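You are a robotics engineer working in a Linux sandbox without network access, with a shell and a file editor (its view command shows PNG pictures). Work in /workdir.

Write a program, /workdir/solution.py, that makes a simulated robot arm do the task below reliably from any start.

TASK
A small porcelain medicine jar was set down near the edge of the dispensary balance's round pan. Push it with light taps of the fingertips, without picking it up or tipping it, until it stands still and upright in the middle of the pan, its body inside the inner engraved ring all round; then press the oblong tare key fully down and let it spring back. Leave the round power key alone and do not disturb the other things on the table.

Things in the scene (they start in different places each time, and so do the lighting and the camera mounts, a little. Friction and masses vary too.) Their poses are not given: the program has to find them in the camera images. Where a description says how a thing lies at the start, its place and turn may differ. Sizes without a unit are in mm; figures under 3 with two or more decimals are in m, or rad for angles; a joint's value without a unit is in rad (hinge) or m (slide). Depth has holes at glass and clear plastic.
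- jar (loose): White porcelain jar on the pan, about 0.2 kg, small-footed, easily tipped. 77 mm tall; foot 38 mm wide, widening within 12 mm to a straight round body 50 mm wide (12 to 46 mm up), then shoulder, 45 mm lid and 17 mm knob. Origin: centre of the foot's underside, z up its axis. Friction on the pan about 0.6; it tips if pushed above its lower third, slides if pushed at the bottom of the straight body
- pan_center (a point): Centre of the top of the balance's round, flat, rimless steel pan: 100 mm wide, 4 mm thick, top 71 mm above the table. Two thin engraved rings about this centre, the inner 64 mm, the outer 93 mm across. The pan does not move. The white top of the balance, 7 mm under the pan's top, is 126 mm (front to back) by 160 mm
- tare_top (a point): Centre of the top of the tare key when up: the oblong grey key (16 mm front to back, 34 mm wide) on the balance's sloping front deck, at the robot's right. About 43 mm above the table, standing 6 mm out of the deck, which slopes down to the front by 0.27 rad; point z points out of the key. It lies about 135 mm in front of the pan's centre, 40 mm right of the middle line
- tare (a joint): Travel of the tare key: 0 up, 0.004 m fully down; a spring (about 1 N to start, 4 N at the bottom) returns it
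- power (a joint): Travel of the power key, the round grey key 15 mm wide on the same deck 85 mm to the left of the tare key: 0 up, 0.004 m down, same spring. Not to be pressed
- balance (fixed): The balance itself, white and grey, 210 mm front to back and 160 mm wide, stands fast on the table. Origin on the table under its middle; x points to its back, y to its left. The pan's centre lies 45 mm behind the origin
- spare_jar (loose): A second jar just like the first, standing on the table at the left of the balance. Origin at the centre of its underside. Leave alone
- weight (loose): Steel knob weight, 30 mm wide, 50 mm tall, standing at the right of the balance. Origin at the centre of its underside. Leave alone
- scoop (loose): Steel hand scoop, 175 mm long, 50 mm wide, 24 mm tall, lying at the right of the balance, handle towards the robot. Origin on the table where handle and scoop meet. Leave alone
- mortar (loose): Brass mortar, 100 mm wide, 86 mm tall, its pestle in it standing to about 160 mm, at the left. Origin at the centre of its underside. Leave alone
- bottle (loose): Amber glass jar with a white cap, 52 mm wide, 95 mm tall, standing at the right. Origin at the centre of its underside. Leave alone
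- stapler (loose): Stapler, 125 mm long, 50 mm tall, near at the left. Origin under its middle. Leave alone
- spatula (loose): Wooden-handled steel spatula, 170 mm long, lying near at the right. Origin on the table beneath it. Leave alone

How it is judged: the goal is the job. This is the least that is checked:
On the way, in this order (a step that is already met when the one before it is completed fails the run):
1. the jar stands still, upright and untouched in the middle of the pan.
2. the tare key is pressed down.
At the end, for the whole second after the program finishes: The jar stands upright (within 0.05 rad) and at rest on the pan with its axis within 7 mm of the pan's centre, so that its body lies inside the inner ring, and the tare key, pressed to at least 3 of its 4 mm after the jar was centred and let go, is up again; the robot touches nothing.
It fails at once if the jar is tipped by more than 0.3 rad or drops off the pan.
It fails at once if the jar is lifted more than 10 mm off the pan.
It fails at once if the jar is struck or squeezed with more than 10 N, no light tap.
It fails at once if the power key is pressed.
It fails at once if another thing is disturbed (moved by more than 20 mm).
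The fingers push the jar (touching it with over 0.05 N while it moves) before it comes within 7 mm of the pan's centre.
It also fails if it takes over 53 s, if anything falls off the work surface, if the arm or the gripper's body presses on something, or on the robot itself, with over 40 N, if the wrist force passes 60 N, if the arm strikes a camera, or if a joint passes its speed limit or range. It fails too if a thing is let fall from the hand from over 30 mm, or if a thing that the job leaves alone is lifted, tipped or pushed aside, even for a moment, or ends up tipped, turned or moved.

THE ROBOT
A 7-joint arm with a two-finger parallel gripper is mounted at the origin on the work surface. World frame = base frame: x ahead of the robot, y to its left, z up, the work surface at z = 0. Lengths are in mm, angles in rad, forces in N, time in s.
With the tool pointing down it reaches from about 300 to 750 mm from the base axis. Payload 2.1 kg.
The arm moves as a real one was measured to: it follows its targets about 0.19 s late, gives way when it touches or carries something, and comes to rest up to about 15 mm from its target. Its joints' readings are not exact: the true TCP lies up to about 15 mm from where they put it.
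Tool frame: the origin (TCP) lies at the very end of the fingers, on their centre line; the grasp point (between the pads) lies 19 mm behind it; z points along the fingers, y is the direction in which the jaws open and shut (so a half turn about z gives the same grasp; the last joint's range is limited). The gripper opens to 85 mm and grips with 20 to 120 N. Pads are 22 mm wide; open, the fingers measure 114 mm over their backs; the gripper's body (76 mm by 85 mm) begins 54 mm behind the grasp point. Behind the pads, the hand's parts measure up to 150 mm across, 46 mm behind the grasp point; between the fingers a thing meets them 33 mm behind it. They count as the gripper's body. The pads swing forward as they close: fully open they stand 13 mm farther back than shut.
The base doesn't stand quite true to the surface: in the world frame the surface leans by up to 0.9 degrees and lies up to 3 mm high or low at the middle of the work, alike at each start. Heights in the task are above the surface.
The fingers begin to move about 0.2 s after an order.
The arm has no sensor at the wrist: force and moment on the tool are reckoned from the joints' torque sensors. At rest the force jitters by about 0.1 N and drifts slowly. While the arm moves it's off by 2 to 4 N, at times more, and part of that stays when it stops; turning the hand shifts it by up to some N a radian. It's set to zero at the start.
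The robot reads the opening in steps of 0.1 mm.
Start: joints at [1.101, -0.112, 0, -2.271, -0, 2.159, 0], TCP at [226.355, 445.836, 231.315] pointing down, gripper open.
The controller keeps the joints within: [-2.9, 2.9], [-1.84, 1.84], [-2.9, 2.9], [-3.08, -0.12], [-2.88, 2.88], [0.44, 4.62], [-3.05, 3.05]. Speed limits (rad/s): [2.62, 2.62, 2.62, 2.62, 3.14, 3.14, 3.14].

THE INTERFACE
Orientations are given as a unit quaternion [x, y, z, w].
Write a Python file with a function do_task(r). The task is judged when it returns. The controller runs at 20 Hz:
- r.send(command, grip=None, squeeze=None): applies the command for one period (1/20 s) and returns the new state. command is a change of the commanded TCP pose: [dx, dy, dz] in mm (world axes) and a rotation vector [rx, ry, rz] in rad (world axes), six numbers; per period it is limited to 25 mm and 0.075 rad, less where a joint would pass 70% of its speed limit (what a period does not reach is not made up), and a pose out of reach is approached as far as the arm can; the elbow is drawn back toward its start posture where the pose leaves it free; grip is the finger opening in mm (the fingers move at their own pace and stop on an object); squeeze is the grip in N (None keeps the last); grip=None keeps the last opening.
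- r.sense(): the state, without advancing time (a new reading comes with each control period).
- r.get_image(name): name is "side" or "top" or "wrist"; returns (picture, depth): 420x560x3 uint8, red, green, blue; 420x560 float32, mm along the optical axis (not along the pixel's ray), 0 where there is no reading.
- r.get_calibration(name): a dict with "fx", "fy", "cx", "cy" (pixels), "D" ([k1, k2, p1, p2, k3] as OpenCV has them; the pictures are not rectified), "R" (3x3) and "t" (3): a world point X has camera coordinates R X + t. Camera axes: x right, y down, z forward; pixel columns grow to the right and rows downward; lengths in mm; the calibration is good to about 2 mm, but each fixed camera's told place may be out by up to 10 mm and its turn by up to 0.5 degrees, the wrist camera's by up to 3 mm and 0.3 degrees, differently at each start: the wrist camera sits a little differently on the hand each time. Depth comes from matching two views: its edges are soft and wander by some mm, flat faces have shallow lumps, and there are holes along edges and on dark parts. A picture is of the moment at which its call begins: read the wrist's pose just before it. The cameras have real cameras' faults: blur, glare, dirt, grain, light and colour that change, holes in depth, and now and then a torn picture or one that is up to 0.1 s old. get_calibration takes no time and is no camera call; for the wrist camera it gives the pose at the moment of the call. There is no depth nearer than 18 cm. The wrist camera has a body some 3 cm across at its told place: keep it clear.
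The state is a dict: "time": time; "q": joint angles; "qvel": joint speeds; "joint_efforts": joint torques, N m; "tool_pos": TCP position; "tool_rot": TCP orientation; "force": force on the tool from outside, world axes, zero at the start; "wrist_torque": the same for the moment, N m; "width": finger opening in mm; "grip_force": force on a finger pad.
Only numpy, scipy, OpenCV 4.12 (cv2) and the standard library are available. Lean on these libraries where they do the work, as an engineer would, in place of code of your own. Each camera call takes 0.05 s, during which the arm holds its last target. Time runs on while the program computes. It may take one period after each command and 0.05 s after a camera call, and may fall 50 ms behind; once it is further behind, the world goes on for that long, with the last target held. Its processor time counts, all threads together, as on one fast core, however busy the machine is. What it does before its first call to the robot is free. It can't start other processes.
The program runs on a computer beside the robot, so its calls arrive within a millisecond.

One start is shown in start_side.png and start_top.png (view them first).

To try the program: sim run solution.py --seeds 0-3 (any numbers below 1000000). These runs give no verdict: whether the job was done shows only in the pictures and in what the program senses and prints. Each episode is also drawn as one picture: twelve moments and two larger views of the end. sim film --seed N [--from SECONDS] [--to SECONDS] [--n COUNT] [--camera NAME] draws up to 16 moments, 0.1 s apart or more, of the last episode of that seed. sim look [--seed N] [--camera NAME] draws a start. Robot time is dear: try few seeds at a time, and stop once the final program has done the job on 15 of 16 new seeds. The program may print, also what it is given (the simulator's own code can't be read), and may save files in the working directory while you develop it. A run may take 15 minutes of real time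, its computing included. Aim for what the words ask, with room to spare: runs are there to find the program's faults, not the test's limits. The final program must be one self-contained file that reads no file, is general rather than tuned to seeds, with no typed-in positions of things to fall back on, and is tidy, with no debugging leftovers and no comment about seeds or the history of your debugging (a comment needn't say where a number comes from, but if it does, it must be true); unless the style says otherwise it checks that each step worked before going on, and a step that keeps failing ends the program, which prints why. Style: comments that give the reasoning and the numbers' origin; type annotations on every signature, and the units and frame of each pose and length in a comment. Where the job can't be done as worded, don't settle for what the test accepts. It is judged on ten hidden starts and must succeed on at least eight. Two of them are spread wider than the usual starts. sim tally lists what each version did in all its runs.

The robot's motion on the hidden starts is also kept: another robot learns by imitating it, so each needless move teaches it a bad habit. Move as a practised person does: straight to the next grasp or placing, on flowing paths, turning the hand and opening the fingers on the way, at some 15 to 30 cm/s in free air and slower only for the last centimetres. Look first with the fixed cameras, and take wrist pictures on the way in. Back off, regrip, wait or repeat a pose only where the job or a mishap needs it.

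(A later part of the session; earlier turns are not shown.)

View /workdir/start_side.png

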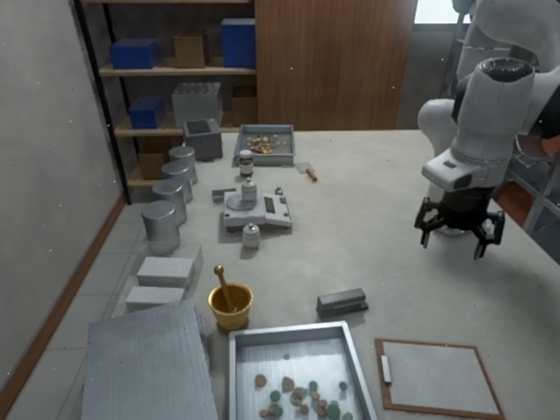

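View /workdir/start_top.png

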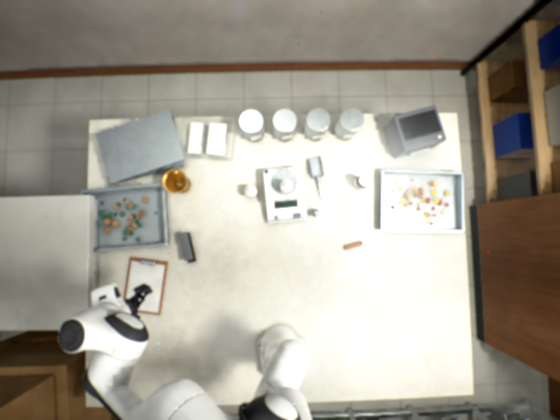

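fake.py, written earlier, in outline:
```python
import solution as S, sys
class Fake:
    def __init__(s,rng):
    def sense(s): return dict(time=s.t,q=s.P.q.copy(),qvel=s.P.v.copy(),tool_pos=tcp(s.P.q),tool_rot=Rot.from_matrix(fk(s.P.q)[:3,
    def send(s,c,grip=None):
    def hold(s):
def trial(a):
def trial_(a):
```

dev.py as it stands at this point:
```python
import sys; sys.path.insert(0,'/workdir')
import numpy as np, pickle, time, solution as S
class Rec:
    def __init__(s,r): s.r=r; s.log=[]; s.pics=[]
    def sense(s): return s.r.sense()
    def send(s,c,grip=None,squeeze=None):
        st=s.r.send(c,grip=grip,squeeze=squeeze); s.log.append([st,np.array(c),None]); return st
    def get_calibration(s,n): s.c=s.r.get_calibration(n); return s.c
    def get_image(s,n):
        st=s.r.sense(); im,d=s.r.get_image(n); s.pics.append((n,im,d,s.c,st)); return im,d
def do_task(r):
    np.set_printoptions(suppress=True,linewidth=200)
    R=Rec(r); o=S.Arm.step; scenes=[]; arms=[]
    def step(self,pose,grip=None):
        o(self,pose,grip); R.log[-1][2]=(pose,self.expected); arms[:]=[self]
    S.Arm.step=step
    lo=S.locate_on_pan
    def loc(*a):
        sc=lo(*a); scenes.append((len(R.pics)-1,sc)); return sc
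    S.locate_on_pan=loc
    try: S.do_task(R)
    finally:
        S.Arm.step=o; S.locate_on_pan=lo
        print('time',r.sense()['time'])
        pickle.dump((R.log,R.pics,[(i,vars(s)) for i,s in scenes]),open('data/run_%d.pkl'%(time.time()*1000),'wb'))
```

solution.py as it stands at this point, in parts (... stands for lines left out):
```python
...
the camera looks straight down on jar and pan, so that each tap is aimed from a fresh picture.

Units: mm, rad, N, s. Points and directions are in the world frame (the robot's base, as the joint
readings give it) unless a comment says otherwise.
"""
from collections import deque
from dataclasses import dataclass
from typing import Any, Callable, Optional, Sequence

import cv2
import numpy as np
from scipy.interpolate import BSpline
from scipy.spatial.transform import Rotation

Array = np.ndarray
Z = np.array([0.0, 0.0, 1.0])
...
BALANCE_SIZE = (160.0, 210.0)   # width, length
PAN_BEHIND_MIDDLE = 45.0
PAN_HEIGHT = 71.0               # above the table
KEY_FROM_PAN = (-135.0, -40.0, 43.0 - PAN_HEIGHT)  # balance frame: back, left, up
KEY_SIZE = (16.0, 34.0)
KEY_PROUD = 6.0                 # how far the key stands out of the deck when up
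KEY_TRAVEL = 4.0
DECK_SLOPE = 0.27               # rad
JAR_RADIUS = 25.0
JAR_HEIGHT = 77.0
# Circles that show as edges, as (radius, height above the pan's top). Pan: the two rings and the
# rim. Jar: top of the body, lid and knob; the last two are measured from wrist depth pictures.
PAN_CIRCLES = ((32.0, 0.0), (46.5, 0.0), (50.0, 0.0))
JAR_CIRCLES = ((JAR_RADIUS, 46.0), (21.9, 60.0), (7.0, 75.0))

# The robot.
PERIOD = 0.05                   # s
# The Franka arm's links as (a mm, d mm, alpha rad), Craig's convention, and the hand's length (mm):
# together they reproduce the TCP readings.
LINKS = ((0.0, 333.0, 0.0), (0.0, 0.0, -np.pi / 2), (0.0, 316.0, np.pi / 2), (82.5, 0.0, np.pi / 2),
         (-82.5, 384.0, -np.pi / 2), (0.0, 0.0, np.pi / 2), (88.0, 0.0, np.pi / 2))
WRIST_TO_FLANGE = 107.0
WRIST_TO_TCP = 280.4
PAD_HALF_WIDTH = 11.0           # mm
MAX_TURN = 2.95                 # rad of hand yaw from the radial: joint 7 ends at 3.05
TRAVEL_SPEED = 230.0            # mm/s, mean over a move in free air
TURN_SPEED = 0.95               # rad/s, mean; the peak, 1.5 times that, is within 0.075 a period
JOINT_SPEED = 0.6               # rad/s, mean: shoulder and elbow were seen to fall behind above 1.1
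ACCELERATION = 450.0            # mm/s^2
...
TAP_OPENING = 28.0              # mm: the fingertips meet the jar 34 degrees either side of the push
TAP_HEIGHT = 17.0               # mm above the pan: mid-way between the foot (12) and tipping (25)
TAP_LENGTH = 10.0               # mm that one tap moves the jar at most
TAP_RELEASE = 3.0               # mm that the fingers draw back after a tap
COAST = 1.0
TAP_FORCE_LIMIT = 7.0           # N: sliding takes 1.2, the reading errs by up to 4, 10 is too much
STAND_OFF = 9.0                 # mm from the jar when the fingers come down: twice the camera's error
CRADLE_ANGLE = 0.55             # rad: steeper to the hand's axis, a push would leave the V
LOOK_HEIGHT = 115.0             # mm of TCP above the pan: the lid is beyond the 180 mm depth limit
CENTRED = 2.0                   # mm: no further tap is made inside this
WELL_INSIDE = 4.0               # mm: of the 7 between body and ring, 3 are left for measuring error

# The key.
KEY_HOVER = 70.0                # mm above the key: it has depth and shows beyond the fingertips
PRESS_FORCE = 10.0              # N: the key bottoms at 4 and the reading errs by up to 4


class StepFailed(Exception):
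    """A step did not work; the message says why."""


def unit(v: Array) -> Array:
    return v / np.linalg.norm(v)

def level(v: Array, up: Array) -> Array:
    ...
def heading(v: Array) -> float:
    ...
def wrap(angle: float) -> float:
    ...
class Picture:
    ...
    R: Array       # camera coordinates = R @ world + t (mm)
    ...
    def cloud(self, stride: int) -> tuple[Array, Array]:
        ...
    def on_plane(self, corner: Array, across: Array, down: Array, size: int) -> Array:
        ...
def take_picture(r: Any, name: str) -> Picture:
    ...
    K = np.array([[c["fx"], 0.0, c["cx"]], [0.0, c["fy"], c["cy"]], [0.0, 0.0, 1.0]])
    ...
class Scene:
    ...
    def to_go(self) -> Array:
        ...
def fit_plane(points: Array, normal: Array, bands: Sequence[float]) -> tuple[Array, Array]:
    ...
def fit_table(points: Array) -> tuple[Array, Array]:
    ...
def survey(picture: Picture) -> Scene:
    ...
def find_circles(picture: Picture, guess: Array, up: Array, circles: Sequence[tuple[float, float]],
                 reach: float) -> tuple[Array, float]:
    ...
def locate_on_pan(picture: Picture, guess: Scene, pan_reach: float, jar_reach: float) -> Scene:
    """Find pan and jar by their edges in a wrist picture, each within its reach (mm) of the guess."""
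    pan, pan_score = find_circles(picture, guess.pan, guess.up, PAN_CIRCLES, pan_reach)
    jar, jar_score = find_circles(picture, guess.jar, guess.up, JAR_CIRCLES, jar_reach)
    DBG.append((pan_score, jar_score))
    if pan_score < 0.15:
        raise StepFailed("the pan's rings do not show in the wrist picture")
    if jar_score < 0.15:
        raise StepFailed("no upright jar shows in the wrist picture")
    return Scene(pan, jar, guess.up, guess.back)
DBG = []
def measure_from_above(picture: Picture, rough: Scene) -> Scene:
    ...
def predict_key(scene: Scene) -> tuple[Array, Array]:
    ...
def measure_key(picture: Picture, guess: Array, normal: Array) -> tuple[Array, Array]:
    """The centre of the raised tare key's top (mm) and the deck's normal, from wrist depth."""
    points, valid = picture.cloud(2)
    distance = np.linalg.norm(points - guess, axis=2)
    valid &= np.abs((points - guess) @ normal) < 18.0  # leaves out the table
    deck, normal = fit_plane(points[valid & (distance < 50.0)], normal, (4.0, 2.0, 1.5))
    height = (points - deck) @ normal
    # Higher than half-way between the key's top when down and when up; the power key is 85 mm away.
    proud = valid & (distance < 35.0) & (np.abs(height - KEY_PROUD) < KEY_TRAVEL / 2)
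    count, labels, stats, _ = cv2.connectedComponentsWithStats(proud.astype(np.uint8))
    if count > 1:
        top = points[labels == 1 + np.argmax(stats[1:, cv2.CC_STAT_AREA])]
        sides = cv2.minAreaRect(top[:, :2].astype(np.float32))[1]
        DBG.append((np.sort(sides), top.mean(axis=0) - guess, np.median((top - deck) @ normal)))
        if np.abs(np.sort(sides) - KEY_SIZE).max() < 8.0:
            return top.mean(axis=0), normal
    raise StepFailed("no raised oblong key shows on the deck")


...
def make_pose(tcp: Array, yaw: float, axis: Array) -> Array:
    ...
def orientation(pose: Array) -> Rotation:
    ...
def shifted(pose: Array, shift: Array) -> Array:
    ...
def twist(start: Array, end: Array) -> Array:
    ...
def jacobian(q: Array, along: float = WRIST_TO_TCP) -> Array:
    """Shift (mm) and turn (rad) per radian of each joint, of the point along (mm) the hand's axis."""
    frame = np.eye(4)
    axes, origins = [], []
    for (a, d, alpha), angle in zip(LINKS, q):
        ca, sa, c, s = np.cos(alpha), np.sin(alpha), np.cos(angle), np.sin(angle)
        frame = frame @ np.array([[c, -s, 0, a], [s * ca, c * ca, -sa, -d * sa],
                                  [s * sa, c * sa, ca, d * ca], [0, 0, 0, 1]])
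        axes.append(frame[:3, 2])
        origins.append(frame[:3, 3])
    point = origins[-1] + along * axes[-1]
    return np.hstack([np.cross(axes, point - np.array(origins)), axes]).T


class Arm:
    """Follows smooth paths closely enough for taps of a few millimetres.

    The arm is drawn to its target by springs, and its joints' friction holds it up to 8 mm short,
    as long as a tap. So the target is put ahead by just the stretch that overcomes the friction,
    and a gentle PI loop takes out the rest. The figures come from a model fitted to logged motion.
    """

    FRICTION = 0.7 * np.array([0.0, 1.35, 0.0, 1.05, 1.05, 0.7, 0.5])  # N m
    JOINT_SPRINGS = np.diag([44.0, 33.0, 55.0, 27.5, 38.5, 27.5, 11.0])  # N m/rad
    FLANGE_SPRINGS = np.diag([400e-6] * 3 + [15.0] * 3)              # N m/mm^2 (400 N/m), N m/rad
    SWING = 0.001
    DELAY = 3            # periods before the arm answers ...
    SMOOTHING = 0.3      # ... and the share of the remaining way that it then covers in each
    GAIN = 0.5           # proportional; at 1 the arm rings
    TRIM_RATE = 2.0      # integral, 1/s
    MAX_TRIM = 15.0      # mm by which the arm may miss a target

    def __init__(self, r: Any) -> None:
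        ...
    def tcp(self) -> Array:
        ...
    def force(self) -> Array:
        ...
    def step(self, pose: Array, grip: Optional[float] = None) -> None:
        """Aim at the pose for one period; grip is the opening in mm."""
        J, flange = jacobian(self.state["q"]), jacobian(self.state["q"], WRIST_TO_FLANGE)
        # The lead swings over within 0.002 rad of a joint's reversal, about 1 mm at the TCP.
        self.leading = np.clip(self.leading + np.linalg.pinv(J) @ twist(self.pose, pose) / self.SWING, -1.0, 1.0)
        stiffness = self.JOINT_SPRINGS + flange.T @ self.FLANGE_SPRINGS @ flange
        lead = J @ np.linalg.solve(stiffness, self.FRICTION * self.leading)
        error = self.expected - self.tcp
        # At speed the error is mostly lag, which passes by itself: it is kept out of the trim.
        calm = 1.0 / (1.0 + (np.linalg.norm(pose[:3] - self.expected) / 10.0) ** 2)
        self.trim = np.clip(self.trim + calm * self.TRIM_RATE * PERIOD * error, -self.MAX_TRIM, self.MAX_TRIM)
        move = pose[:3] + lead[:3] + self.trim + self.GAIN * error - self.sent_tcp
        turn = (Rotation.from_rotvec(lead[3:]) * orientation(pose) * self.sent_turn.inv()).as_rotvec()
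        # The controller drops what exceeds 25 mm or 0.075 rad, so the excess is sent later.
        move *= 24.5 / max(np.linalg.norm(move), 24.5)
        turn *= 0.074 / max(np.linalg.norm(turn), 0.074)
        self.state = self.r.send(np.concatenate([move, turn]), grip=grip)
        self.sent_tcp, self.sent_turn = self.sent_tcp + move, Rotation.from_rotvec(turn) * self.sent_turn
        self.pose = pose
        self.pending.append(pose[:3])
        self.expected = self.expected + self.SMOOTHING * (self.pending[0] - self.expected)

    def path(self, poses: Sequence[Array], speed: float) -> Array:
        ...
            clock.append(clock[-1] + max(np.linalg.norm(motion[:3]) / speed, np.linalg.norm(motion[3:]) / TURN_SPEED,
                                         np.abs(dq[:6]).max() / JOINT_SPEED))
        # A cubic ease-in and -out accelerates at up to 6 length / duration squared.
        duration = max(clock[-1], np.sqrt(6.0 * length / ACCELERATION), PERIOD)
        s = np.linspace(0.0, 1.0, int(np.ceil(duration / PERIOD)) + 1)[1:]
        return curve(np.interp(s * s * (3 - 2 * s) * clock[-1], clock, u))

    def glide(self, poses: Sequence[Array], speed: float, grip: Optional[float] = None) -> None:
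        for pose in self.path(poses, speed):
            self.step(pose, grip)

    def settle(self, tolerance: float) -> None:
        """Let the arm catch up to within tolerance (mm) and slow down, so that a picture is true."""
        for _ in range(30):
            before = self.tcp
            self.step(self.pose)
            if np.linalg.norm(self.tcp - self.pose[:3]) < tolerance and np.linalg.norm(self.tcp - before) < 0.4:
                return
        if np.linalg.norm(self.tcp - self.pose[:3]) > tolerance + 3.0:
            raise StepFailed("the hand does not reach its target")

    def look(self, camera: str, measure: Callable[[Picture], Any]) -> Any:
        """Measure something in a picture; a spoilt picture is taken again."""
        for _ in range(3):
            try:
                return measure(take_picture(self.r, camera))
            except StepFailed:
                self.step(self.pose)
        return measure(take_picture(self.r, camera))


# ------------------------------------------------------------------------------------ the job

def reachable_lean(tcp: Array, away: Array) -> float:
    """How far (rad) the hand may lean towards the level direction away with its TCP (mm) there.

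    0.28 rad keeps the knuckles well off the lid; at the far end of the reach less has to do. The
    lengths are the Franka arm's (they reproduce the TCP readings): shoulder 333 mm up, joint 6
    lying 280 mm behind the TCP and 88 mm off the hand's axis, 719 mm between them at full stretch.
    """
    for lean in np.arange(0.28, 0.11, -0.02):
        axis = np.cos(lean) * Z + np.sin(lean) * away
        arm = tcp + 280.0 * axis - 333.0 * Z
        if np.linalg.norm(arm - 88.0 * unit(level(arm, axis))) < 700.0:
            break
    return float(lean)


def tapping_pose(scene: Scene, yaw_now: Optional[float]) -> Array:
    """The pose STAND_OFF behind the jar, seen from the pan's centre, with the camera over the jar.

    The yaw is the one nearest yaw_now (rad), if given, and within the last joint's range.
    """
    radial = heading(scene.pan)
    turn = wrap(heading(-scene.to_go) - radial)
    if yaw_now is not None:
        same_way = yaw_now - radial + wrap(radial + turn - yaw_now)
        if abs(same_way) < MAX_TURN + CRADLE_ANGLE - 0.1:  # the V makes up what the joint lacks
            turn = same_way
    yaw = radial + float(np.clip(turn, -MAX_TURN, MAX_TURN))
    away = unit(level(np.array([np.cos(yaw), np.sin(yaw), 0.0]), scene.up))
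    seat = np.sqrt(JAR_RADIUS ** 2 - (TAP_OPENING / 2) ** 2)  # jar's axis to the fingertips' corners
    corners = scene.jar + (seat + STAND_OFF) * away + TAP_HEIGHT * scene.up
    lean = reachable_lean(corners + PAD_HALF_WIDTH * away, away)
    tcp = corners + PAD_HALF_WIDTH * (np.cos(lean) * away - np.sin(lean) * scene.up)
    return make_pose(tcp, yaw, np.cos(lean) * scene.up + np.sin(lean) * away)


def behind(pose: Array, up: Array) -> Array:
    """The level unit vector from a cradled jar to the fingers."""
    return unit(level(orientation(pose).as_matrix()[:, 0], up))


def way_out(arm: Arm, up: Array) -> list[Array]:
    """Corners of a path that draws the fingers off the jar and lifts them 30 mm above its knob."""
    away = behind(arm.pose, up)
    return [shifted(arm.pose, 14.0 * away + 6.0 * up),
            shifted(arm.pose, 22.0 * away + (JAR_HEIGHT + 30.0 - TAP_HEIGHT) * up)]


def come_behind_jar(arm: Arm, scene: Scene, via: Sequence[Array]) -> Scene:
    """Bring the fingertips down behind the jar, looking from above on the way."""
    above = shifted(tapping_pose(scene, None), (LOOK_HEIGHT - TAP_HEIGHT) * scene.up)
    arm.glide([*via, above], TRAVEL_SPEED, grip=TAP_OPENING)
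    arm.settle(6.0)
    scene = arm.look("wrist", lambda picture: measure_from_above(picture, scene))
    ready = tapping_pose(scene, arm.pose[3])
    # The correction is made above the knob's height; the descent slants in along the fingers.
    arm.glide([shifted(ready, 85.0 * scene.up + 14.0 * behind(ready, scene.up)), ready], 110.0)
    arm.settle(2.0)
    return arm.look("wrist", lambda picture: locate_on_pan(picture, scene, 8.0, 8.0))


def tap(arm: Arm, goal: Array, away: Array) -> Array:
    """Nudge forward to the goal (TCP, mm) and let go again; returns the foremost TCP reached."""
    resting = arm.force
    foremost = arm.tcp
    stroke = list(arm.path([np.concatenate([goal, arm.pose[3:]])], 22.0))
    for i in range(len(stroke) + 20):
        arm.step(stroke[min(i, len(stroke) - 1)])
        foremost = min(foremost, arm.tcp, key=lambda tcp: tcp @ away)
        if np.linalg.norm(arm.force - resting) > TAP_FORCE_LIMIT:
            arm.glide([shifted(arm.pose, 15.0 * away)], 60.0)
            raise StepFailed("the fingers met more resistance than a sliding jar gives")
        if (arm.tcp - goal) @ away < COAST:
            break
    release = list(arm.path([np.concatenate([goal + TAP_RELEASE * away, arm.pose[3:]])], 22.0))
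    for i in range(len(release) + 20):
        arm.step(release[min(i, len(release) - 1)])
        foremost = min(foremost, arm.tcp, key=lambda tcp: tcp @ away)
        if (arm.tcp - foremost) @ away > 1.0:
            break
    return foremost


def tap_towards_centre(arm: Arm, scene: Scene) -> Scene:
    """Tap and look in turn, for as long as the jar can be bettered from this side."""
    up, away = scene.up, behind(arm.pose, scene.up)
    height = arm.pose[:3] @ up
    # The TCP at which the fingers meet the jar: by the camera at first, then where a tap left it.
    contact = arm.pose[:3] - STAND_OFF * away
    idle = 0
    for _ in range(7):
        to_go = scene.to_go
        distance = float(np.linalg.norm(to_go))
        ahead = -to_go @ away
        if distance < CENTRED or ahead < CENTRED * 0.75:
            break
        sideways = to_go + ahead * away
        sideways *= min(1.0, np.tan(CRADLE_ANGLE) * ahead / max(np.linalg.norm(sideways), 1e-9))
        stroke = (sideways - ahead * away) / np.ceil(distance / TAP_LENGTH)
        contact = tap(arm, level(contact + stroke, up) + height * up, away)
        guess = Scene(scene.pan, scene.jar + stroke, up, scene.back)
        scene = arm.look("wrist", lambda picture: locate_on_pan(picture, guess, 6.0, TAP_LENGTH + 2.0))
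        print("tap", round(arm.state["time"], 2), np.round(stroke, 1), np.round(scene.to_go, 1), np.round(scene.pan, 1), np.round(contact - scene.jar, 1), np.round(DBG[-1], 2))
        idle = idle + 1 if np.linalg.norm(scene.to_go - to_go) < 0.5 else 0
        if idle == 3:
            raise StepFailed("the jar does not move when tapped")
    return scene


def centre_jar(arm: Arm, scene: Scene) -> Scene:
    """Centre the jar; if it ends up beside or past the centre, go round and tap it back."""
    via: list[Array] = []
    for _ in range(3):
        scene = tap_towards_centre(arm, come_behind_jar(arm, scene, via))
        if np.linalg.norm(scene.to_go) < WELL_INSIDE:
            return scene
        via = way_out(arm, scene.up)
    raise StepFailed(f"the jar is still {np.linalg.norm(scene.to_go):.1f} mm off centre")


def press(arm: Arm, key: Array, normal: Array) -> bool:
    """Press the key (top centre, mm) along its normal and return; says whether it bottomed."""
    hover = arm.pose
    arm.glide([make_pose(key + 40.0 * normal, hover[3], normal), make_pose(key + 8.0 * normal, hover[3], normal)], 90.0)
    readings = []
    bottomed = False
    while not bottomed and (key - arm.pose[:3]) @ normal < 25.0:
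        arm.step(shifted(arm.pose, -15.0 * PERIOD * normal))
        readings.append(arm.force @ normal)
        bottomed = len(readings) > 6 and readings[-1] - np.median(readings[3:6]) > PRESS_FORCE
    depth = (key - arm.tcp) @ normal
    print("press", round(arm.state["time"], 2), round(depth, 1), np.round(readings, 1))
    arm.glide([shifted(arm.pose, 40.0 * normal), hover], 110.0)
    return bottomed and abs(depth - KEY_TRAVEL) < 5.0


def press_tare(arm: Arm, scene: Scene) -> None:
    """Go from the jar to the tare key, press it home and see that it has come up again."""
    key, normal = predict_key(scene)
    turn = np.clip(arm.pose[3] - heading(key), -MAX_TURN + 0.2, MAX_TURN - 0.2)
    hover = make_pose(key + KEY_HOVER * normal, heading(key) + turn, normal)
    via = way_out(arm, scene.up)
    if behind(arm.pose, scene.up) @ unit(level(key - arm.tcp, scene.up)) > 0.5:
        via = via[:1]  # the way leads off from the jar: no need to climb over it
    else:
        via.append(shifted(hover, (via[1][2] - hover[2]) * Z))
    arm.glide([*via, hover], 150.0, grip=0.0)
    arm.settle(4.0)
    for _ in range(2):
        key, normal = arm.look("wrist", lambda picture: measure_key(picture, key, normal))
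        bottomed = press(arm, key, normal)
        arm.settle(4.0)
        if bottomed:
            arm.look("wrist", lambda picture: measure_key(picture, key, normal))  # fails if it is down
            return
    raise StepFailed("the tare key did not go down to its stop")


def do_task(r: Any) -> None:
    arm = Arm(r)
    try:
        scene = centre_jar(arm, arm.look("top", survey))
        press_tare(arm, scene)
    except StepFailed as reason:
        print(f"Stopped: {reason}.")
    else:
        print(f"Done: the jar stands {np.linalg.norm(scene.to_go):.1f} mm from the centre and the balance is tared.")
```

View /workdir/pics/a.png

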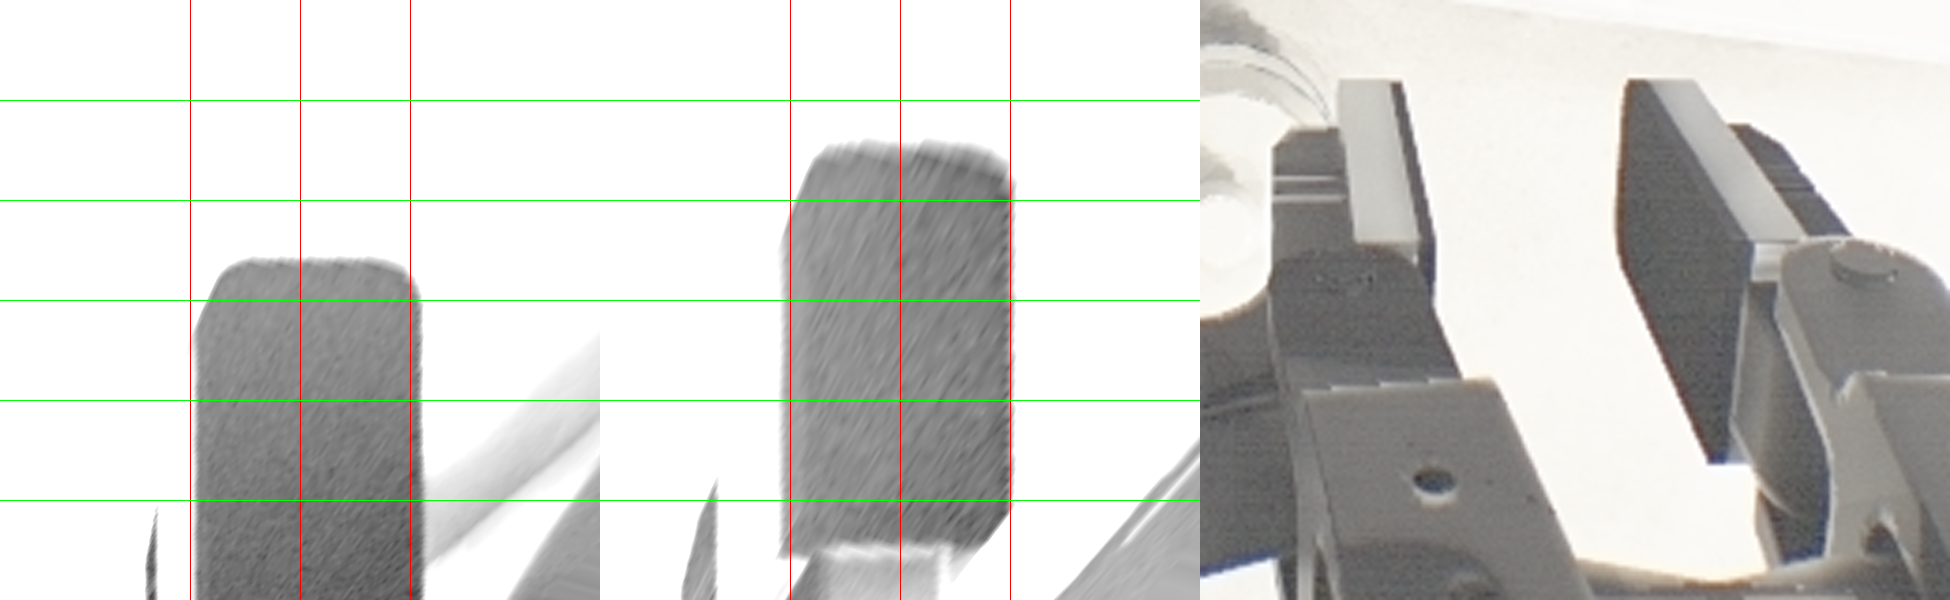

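```bash
cd /workdir; python3 - <<'E'
s=open('solution.py').read()
def rep(a,b):
    global s
    assert s.count(a)==1,(a,s.count(a)); s=s.replace(a,b)
a=s.index('# The robot.'); b=s.index('class StepFailed')
s=s[:a]+'''# The robot. Its links as (a mm, d mm, alpha rad) in Craig's convention are a Franka arm's; with the
# hand's length they reproduce the TCP readings.
LINKS = ((0.0, 333.0, 0.0), (0.0, 0.0, -np.pi / 2), (0.0, 316.0, np.pi / 2), (82.5, 0.0, np.pi / 2),
         (-82.5, 384.0, -np.pi / 2), (0.0, 0.0, np.pi / 2), (88.0, 0.0, np.pi / 2))
WRIST_TO_FLANGE = 107.0         # mm
WRIST_TO_TCP = 280.4            # mm
PERIOD = 0.05                   # s
MAX_TURN = 2.95                 # rad of hand yaw from the radial: joint 7 ends at 3.05
TRAVEL_SPEED = 200.0            # mm/s, mean over a move in free air; the peak is 1.5 times the mean
TURN_SPEED = 0.95               # rad/s, mean: the peak stays within the 0.075 rad a period allows
JOINT_SPEED = 0.6               # rad/s, mean: shoulder and elbow were seen to fall behind above 1.1
ACCELERATION = 450.0            # mm/s^2: gentle enough for the soft arm not to swing

# The taps.
TAP_OPENING = 28.0              # mm: the fingertips meet the jar 34 degrees either side of the push
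CRADLE_ANGLE = 0.55             # rad: at more than this to the V's axis a push would leave the V
SEAT = 28.5                     # mm from the TCP to the axis of a cradled jar, measured
TAP_HEIGHT = 11.0               # mm of TCP above the pan. The pads' rounded corners touch 3 to 10 mm
#                                 higher: between the jar's foot (12) and where it would tip (25)
TAP_LENGTH = 11.0               # mm that one tap moves the jar at most
TAP_SPEED = 22.0                # mm/s, mean: the jar slides on by less than 0.1 mm from the peak
TAP_COAST = 1.0                 # mm that the arm runs on once it is called back
TAP_RELEASE = 4.0               # mm by which the fingers are called back after a tap
TAP_FORCE_LIMIT = 7.0           # N: sliding takes 1.2, the reading errs by up to 4, 10 is too much
STAND_OFF = 10.0                # mm from the jar when the fingers come down: twice the camera's error
LOOK_RISE = 104.0               # mm above the tapping pose: the lid is beyond the 180 mm depth limit
CENTRED = 2.0                   # mm: no further tap is made inside this
WELL_INSIDE = 4.0               # mm: of the 7 between body and ring, 3 are left for measuring error

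# The key.
KEY_HOVER = 70.0                # mm above the key: it has depth and shows beyond the fingertips
KEY_MAX_TURN = 2.5              # rad of hand yaw from the radial: leaning to the deck uses up joint 7
PRESS_SPEED = 15.0              # mm/s
PRESS_FORCE = 10.0              # N: the key bottoms at 4 and the reading errs by up to 4


'''+s[b:]
rep('''    DBG.append((pan_score, jar_score))
    if pan_score < 0.15:''','''    if pan_score < MIN_EDGE_SCORE:''')
rep("jar_score < 0.15","jar_score < MIN_EDGE_SCORE")
rep("DBG = []\n","\n")
rep("        DBG.append((np.sort(sides), top.mean(axis=0) - guess, np.median((top - deck) @ normal)))\n","")
rep("(7.0, 75.0))\n","(7.0, 75.0))\nMIN_EDGE_SCORE = 0.17           # pan and jar were seen to score 0.27 or more\n")
rep("the last two are measured from wrist depth pictures.","the last two are measured from wrist pictures.")
rep('''    FRICTION = 0.7 * np.array([0.0, 1.35, 0.0, 1.05, 1.05, 0.7, 0.5])  # N m
    JOINT_SPRINGS = np.diag([44.0, 33.0, 55.0, 27.5, 38.5, 27.5, 11.0])  # N m/rad
    FLANGE_SPRINGS = np.diag([400e-6] * 3 + [15.0] * 3)              # N m/mm^2 (400 N/m), N m/rad
    SWING = 0.001
''','''    # Only 70 % is made up, as friction varies and too much lead makes the arm jump. Joints 1 and 3
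    # need none: they keep sliding while the controller draws the elbow back.
    FRICTION = 0.7 * np.array([0.0, 1.35, 0.0, 1.05, 1.05, 0.7, 0.5])     # N m
    JOINT_SPRINGS = np.diag([44.0, 33.0, 55.0, 27.5, 38.5, 27.5, 11.0])  # N m/rad
    FLANGE_SPRINGS = np.diag([400e-6] * 3 + [15.0] * 3)                   # N m/mm^2 (400 N/m), N m/rad
    SWING = 0.001        # rad of a joint's travel over which its lead builds up, 0.5 mm at the TCP
''')
rep("        # The lead swings over within 0.002 rad of a joint's reversal, about 1 mm at the TCP.\n        self.leading = np.clip(self.leading + np.linalg.pinv(J) @ twist(self.pose, pose) / self.SWING, -1.0, 1.0)",
    "        dq = np.linalg.pinv(J) @ twist(self.pose, pose)\n        self.leading = np.clip(self.leading + dq / self.SWING, -1.0, 1.0)")
rep("# periods before the arm answers ...","# the arm answers a target in this period after it is sent ...")
rep("# ... and the share of the remaining way that it then covers in each","# ... and then covers this share of the remaining way in each")
a=s.index('    def glide(')
s=s[:a]+'''    def glide(self, poses: Sequence[Array], speed: float, grip: Optional[float] = None) -> None:
        """Follow the path; the fingers go to grip (mm) once 20 mm clear of what they were next to."""
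        start = self.tcp
        for pose in self.path(poses, speed):
            self.step(pose, grip if np.linalg.norm(self.tcp - start) > 20.0 else None)

    def stroke(self, tcp: Array, speed: float) -> Iterator[None]:
        """Go straight to tcp (mm) and aim at it for up to 1 s more, yielding after each period."""
        path = self.path([np.concatenate([tcp, self.pose[3:]])], speed)
        for pose in [*path, *[path[-1]] * round(1.0 / PERIOD)]:
            self.step(pose)
            yield

    def settle(self, tolerance: float) -> None:
        """Let the arm come within tolerance (mm) and slow down, so that a late picture is still true."""
        for _ in range(30):
            before = self.tcp
            self.step(self.pose)
            miss = np.linalg.norm(self.tcp - self.pose[:3])
            if miss < tolerance and np.linalg.norm(self.tcp - before) < 0.4:  # 8 mm/s
                return
        if miss > 2.0 * tolerance:
            raise StepFailed(f"the hand stays {miss:.0f} mm from its target")

    def look(self, camera: str, measure: Callable[[Picture], Any]) -> Any:
        """Measure something in a picture; a spoilt picture is taken again, up to three times."""
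        for _ in range(3):
            try:
                return measure(take_picture(self.r, camera))
            except StepFailed:
                self.step(self.pose)
        return measure(take_picture(self.r, camera))


# ------------------------------------------------------------------------------------ the job

def reachable_lean(tcp: Array, away: Array) -> float:
    """How far (rad) the hand may lean towards the level direction away, with its TCP (mm) there.

    0.28 rad puts the camera over the jar and keeps the knuckles well off the lid; at the far end of
    the reach less has to do. From shoulder to joint 6 the stretched arm measures 719 mm.
    """
    shoulder, offset = LINKS[0][1] * Z, LINKS[6][0]
    for lean in np.linspace(0.28, 0.06, 12):
        axis = np.cos(lean) * Z + np.sin(lean) * away
        wrist = tcp + WRIST_TO_TCP * axis - shoulder
        if np.linalg.norm(wrist - offset * unit(level(wrist, axis))) < 700.0:
            break
    return float(lean)


def approach_poses(scene: Scene, yaw_now: Optional[float]) -> tuple[Array, Array]:
    """The pose to look from, and below it the pose STAND_OFF behind the jar from which to tap.

    Of the yaws a full turn apart, the one nearest yaw_now (rad) is taken, or without it the one
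    nearest the middle of the last joint's range. What that range lacks, the V makes up.
    """
    radial = heading(scene.pan)
    near = radial if yaw_now is None else yaw_now
    yaw = float(np.clip(near + wrap(heading(-scene.to_go) - near), radial - MAX_TURN, radial + MAX_TURN))
    away = unit(level(np.array([np.cos(yaw), np.sin(yaw), 0.0]), scene.up))
    tcp = scene.jar + (SEAT + STAND_OFF) * away + TAP_HEIGHT * scene.up
    rise = LOOK_RISE * scene.up + 6.0 * away  # slanting: more room by the lid, where the hand is fast
    lean = reachable_lean(tcp + rise, away)
    ready = make_pose(tcp, yaw, np.cos(lean) * scene.up + np.sin(lean) * away)
    return shifted(ready, rise), ready


def behind(pose: Array, up: Array) -> Array:
    """The level unit vector from a cradled jar to the fingers."""
    return unit(level(orientation(pose).as_matrix()[:, 0], up))


def way_out(arm: Arm, scene: Scene) -> list[Array]:
    """Corners of a path that draws the fingers off the jar and lifts them 30 mm above its knob."""
    away = behind(arm.pose, scene.up)
    rise = JAR_HEIGHT + 30.0 - (arm.pose[:3] - scene.pan) @ scene.up
    return [shifted(arm.pose, 14.0 * away + 8.0 * scene.up), shifted(arm.pose, 20.0 * away + rise * scene.up)]


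def look_from_above(arm: Arm, scene: Scene, via: Sequence[Array]) -> Scene:
    """Go to above the place to tap from, turning the hand on the way, and measure the scene anew."""
    arm.glide([*via, approach_poses(scene, None)[0]], TRAVEL_SPEED, grip=TAP_OPENING)
    arm.settle(6.0)
    return arm.look("wrist", lambda picture: measure_from_above(picture, scene))


def come_down(arm: Arm, scene: Scene) -> Scene:
    """Bring the fingertips down behind the jar and see how it stands from there."""
    above, ready = approach_poses(scene, arm.pose[3])
    # With the corner this high, nine tenths of the sideways correction are made above the lid.
    arm.glide([0.85 * above + 0.15 * ready, ready], 110.0)
    arm.settle(2.5)
    return arm.look("wrist", lambda picture: locate_on_pan(picture, scene, 8.0, 8.0))


def tap(arm: Arm, goal: Array, away: Array) -> Array:
    """Nudge forward to the goal (TCP, mm) and let go again; returns the foremost TCP reached."""
    resting = arm.force
    track = [arm.tcp]
    for _ in arm.stroke(goal, TAP_SPEED):
        track.append(arm.tcp)
        if np.linalg.norm(arm.force - resting) > TAP_FORCE_LIMIT:
            raise StepFailed("the fingers met more resistance than a sliding jar gives")
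        if (arm.tcp - goal) @ away < TAP_COAST:
            break
    for _ in arm.stroke(goal + TAP_RELEASE * away, TAP_SPEED):
        track.append(arm.tcp)
        foremost = min(track, key=lambda tcp: tcp @ away)
        if (arm.tcp - foremost) @ away > 1.0:  # off the jar
            break
    return foremost


def tap_towards_centre(arm: Arm, scene: Scene) -> Scene:
    """Tap and look in turn, for as long as the jar can be brought nearer from this side."""
    up, away = scene.up, behind(arm.pose, scene.up)
    height = arm.pose[:3] @ up
    # The TCP at which the fingers meet the jar: by the camera at first, then where a tap left the
    # jar. So the camera's own offset on the hand affects only the first tap.
    contact = arm.pose[:3] - STAND_OFF * away
    for _ in range(6):  # three or four do it
        to_go = scene.to_go
        distance, ahead = np.linalg.norm(to_go), -to_go @ away
        if distance < CENTRED or ahead < 0.75 * CENTRED:
            break
        sideways = to_go + ahead * away
        widest = np.tan(CRADLE_ANGLE) * ahead
        sideways *= widest / max(np.linalg.norm(sideways), widest)
        slide = (sideways - ahead * away) / np.ceil(distance / TAP_LENGTH)
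        contact = tap(arm, level(contact + slide, up) + height * up, away)
        guess = Scene(scene.pan, scene.jar + slide, up, scene.back)
        scene = arm.look("wrist", lambda picture: locate_on_pan(picture, guess, 6.0, TAP_LENGTH + 1.0))
    return scene


def centre_jar(arm: Arm, scene: Scene) -> Scene:
    """Centre the jar. After a mishap, or if it ends beside or past the centre, lift and start anew."""
    via: list[Array] = []
    for _ in range(3):
        try:
            scene = look_from_above(arm, scene, via)
            scene = tap_towards_centre(arm, come_down(arm, scene))
            if np.linalg.norm(scene.to_go) < WELL_INSIDE:
                return scene
            reason = f"it is still {np.linalg.norm(scene.to_go):.1f} mm off"
        except StepFailed as failure:
            reason = str(failure)
        print(f"The jar is not centred: {reason}.")
        via = way_out(arm, scene)
    arm.glide(via, 110.0)
    raise StepFailed(f"three tries did not centre the jar: {reason}")


def press(arm: Arm, key: Array, normal: Array) -> bool:
    """Press the key (centre of its top, mm) along its normal and rise again; says if it bottomed."""
    hover = arm.pose
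    arm.glide([make_pose(key + gap * normal, hover[3], normal) for gap in (40.0, 8.0)], 90.0)
    forces: list[float] = []
    stopped = False
    while not stopped and (key - arm.pose[:3]) @ normal < 25.0:
        arm.step(shifted(arm.pose, -PRESS_SPEED * PERIOD * normal))
        forces.append(arm.force @ normal)
        # The zero is read while creeping down through the air, as the reading shifts with motion.
        stopped = len(forces) > 6 and forces[-1] - np.median(forces[3:6]) > PRESS_FORCE
    depth = (key - arm.tcp) @ normal
    arm.glide([shifted(arm.pose, 40.0 * normal), hover], 110.0)
    return stopped and abs(depth - KEY_TRAVEL) < 5.0  # the wrist camera's place is good to 5 mm


def press_tare(arm: Arm, scene: Scene) -> None:
    """Go from the jar to the tare key, press it home and see that it has come up again.

    The shut fingers stand square to the deck, so that they clear it when the key is down. Their
    yaw does not matter to the key, so the hand keeps the one it has as far as it can.
    """
    key, normal = predict_key(scene)
    yaw = float(np.clip(arm.pose[3], heading(key) - KEY_MAX_TURN, heading(key) + KEY_MAX_TURN))
    hover = make_pose(key + KEY_HOVER * normal, yaw, normal)
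    back_off, lifted = way_out(arm, scene)
    if behind(arm.pose, scene.up) @ unit(level(key - arm.tcp, scene.up)) > 0.5:
        via = [back_off]  # the way leads off from the jar: no need to climb over it
    else:
        via = [back_off, lifted, shifted(hover, (lifted[2] - hover[2]) * Z)]
    arm.glide([*via, hover], 150.0, grip=0.0)
    arm.settle(4.0)
    key, normal = arm.look("wrist", lambda picture: measure_key(picture, key, normal))
    for _ in range(2):
        bottomed = press(arm, key, normal)
        arm.settle(4.0)
        # This finds only a raised key, so it also shows that the key has sprung back.
        key, normal = arm.look("wrist", lambda picture: measure_key(picture, key, normal))
        if bottomed:
            return
    raise StepFailed("the tare key did not go down to its stop")


def do_task(r: Any) -> None:
    arm = Arm(r)
    try:
        scene = centre_jar(arm, arm.look("top", survey))
        press_tare(arm, scene)
    except StepFailed as failure:
        print(f"Stopped: {failure}.")
    else:
        print(f"Done: the jar stands {np.linalg.norm(scene.to_go):.1f} mm from the pan's centre; "
              "the tare key was pressed home and is up again.")
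'''
rep("Callable, Optional","Callable, Iterator, Optional")
open('solution.py','w').write(s)

d=open('dev.py').read()
d=d[:d.index("    try: S.do_task(R)")]+'''    ot=S.tap; op=S.press; fc=S.find_circles; sco=[]
    def f(*a):
        o=fc(*a); sco.append(o[1]); return o
    S.find_circles=f
    def tap(arm,goal,away):
        n=len(R.log); f0=arm.force; sc=scenes[-1][1]; c=ot(arm,goal,away); L=R.log[n:]
        z=[(l[0]['tool_pos']-sc.pan)@sc.up for l in L]
        print(' tap t=%.1f togo %.1f over %.1f z %.1f..%.1f dF %.1f lean %.2f'%(arm.state['time'],np.linalg.norm(sc.to_go),(goal-c)@away,min(z),max(z),max(np.linalg.norm(l[0]['force']-f0) for l in L),np.linalg.norm(arm.pose[4:])))
        return c
    def press(arm,key,nm):
        n=len(R.log); b=op(arm,key,nm); L=R.log[n:]
        dep=np.array([(key-l[0]['tool_pos'])@nm for l in L]);F=np.array([l[0]['force']@nm for l in L]);k=dep.argmax()
        lat=np.linalg.norm(S.level(L[k][0]['tool_pos']-key,nm));m=np.where(dep[:k+1]>-3)[0][:16]
        print(' press',b,'lat %.1f'%lat,' '.join('%.1f:%.1f'%(dep[i],F[i]) for i in m)); return b
    S.tap=tap; S.press=press
    try:
        S.do_task(R); t=r.sense()['time']; n=len(R.log); arm=arms[0]; sc=scenes[-1][1]
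        print(' time %.1f minscore %.2f q7max %.2f pan %s'%(t,min(sco),max(abs(l[0]['q'][6]) for l in R.log),sc.pan.round()))
        pickle.dump((R.log,R.pics,[(i,vars(s)) for i,s in scenes]),open('data/run_%d.pkl'%(time.time()*1000),'wb'))
        # independent check from above, from a different direction, by depth as well as edges
        yaw=arm.pose[3]-np.sign(arm.pose[3])*.6; u=np.array([np.cos(yaw),np.sin(yaw),0])
        goal=S.make_pose(sc.pan+u*20+S.Z*125,yaw,S.Z)
        arm.glide([S.shifted(arm.pose,S.Z*90),goal],200); arm.settle(6)
        p=S.take_picture(R,'wrist'); s2=S.measure_from_above(p,sc); P,v=p.cloud(1); P=P[v]; h=(P-s2.pan)@s2.up
        k=P[(h>73)&(h<82)&(np.linalg.norm((P-s2.pan)[:,:2],axis=1)<50)]
        print(' CHECK edges %.1f knob-depth %.1f knob h %.1f'%(np.linalg.norm(s2.to_go),np.linalg.norm(S.level(k.mean(0)-s2.pan,s2.up)),np.median((k-s2.pan)@s2.up)))
    finally:
        S.Arm.step=o; S.locate_on_pan=lo; S.tap=ot; S.press=op; S.find_circles=fc
'''
open('dev.py','w').write(d)
E
cat > t5.py <<'E'
from fake import *
def go(seed):
    rng=np.random.default_rng(seed);r=Fake(rng);arm=S.Arm(r);Qs=[];o=r.send
    def send(c,grip=None):
        s=o(c);Qs.append(np.r_[s['q'],s['qvel'],np.linalg.norm(s['tool_pos']-arm.expected)]);return s
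    r.send=send
    az=rng.uniform(-.42,.42);pan=np.r_[rng.choice([530,620,705])*np.array([np.cos(az),np.sin(az)]),71];an=az+rng.choice([0,np.pi,np.pi,rng.uniform(0,6.3)])+rng.normal()*.2;u=np.array([np.cos(an),np.sin(an),0]);b=rng.uniform(-.5,.5)
    sc=S.Scene(pan,pan+27*u,S.Z,np.array([np.cos(b),np.sin(b),0]));msg=''
    try:
        arm.glide([S.approach_poses(sc,None)[0]],200);arm.settle(6);ab,rd=S.approach_poses(sc,arm.pose[3]);arm.glide([.85*ab+.15*rd,rd],110);arm.settle(2.5)
        aw=S.behind(rd,S.Z);S.tap(arm,rd[:3]-37*aw,aw);n=len(r.log);sc.jar=pan
        arm.look=lambda c,m:S.predict_key(sc);S.press=lambda a,k,nm:(a.glide([S.make_pose(k+g*nm,a.pose[3],nm) for g in(40,0)],90),True)[1]
        S.press_tare(arm,sc)
        L=np.array(r.log[n:])-pan;d=np.linalg.norm(L[:,:2],axis=1);msg='clear %.0f'%np.maximum(d-d[0],L[:,2]-77)[15:].min()
    except Exception as e: msg=repr(e)
    Q=np.array(Qs);return '%d r%.0f rel%.2f lean%.2f q7 %.2f q6 %.2f q4 %.2f %.2f v %.2f err %.0f %s'%(seed,np.linalg.norm(pan[:2]),S.wrap(an-az),np.linalg.norm(S.approach_poses(S.Scene(pan,pan+27*u,S.Z,0),None)[0][4:]),abs(Q[:,6]).max(),Q[:,5].max(),Q[:,3].min(),Q[:,3].max(),abs(Q[:,7:13]).max(),Q[:,14].max(),msg)
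from multiprocessing import Pool
print('\n'.join(Pool(4).map(go,range(40))))
E
OMP_NUM_THREADS=1 python3 t5.py
```

```text
0 r620 rel-1.14 lean0.28 q7 0.84 q6 2.95 q4 -2.61 -1.50 v 0.90 err 23 clear 21
1 r530 rel0.11 lean0.28 q7 0.60 q6 3.15 q4 -3.02 -1.58 v 1.25 err 23 clear 15
2 r530 rel3.08 lean0.28 q7 3.26 q6 3.10 q4 -2.97 -2.27 v 1.01 err 25 clear 50
3 r530 rel-0.07 lean0.28 q7 0.83 q6 3.13 q4 -3.02 -1.58 v 1.04 err 22 clear 14
4 r530 rel-2.83 lean0.28 q7 3.32 q6 3.07 q4 -3.00 -2.27 v 1.05 err 13 clear 45
5 r530 rel-2.42 lean0.28 q7 2.04 q6 3.00 q4 -2.91 -2.27 v 1.06 err 20 clear 51
6 r620 rel0.11 lean0.28 q7 0.61 q6 2.86 q4 -2.61 -0.93 v 0.89 err 22 clear 14
7 r530 rel-3.07 lean0.28 q7 3.36 q6 2.99 q4 -2.95 -2.27 v 1.04 err 13 clear 40
8 r620 rel3.13 lean0.28 q7 2.94 q6 3.08 q4 -2.72 -2.27 v 0.63 err 25 clear 50
9 r705 rel-2.86 lean0.28 q7 2.65 q6 2.98 q4 -2.70 -2.01 v 0.58 err 20 clear 50
10 r620 rel-1.25 lean0.28 q7 0.93 q6 3.04 q4 -2.69 -1.57 v 0.90 err 23 clear 21
11 r705 rel3.12 lean0.28 q7 2.89 q6 2.97 q4 -2.47 -2.02 v 0.49 err 19 clear 50
12 r530 rel0.12 lean0.28 q7 0.81 q6 2.87 q4 -2.85 -1.59 v 0.89 err 21 clear 15
13 r530 rel1.73 lean0.28 q7 1.26 q6 2.84 q4 -2.82 -2.23 v 0.82 err 17 clear 19
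14 r705 rel2.97 lean0.28 q7 2.92 q6 2.93 q4 -2.46 -2.02 v 0.41 err 23 clear 47
15 r530 rel-0.94 lean0.28 q7 0.64 q6 3.12 q4 -2.99 -1.82 v 1.18 err 25 clear 19
16 r530 rel1.02 lean0.28 q7 1.78 q6 3.15 q4 -3.00 -1.86 v 1.35 err 23 clear 13
17 r530 rel-0.46 lean0.28 q7 1.38 q6 2.94 q4 -2.91 -1.64 v 0.93 err 23 clear 14
18 r620 rel0.21 lean0.28 q7 0.94 q6 2.89 q4 -2.55 -0.96 v 0.89 err 23 clear 15
19 r620 rel-0.33 lean0.28 q7 0.23 q6 3.07 q4 -2.72 -1.01 v 0.90 err 22 clear 16
20 r705 rel-3.12 lean0.28 q7 2.80 q6 2.94 q4 -2.45 -2.02 v 0.54 err 14 clear 51
21 r705 rel-3.01 lean0.28 q7 2.80 q6 2.96 q4 -2.43 -2.02 v 0.44 err 12 clear 51
22 r530 rel-2.90 lean0.28 q7 2.73 q6 2.97 q4 -2.90 -2.27 v 0.96 err 16 clear 53
23 r705 rel3.03 lean0.28 q7 2.91 q6 2.83 q4 -2.38 -2.02 v 0.38 err 22 clear 50
24 r620 rel-1.83 lean0.28 q7 1.39 q6 3.00 q4 -2.64 -1.97 v 0.70 err 22 clear 43
25 r530 rel-0.03 lean0.28 q7 0.90 q6 3.08 q4 -2.96 -1.57 v 0.98 err 24 clear 14
26 r530 rel0.14 lean0.28 q7 1.13 q6 2.94 q4 -2.83 -1.59 v 0.92 err 24 clear 16
27 r705 rel2.30 lean0.28 q7 2.88 q6 2.73 q4 -2.40 -1.86 v 0.79 err 22 clear 13
28 r705 rel2.01 lean0.28 q7 2.49 q6 2.88 q4 -2.35 -1.74 v 0.84 err 21 clear 13
29 r530 rel-0.17 lean0.28 q7 0.70 q6 2.70 q4 -2.56 -1.58 v 0.92 err 24 clear 20
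30 r705 rel-3.06 lean0.28 q7 2.80 q6 2.78 q4 -2.53 -2.02 v 0.43 err 17 clear 50
31 r620 rel-2.90 lean0.28 q7 2.83 q6 3.09 q4 -2.75 -2.27 v 0.52 err 12 clear 51
32 r705 rel-3.07 lean0.28 q7 2.79 q6 2.97 q4 -2.47 -2.02 v 0.50 err 13 clear 50
33 r705 rel3.01 lean0.28 q7 2.95 q6 2.98 q4 -2.55 -2.02 v 0.53 err 24 clear 49
34 r620 rel-0.44 lean0.28 q7 0.32 q6 2.99 q4 -2.65 -1.06 v 0.89 err 22 clear 18
35 r705 rel0.61 lean0.06 q7 0.58 q6 2.89 q4 -2.42 -0.86 v 0.91 err 20 clear 15
36 r530 rel0.02 lean0.28 q7 1.02 q6 2.96 q4 -2.86 -1.58 v 0.92 err 25 clear 14
37 r620 rel0.19 lean0.28 q7 0.49 q6 3.09 q4 -2.74 -0.97 v 0.91 err 24 clear 14
38 r705 rel-2.88 lean0.28 q7 2.68 q6 2.89 q4 -2.52 -2.00 v 0.42 err 17 clear 52
39 r620 rel3.10 lean0.28 q7 2.86 q6 2.91 q4 -2.60 -2.27 v 0.58 err 19 clear 52
```

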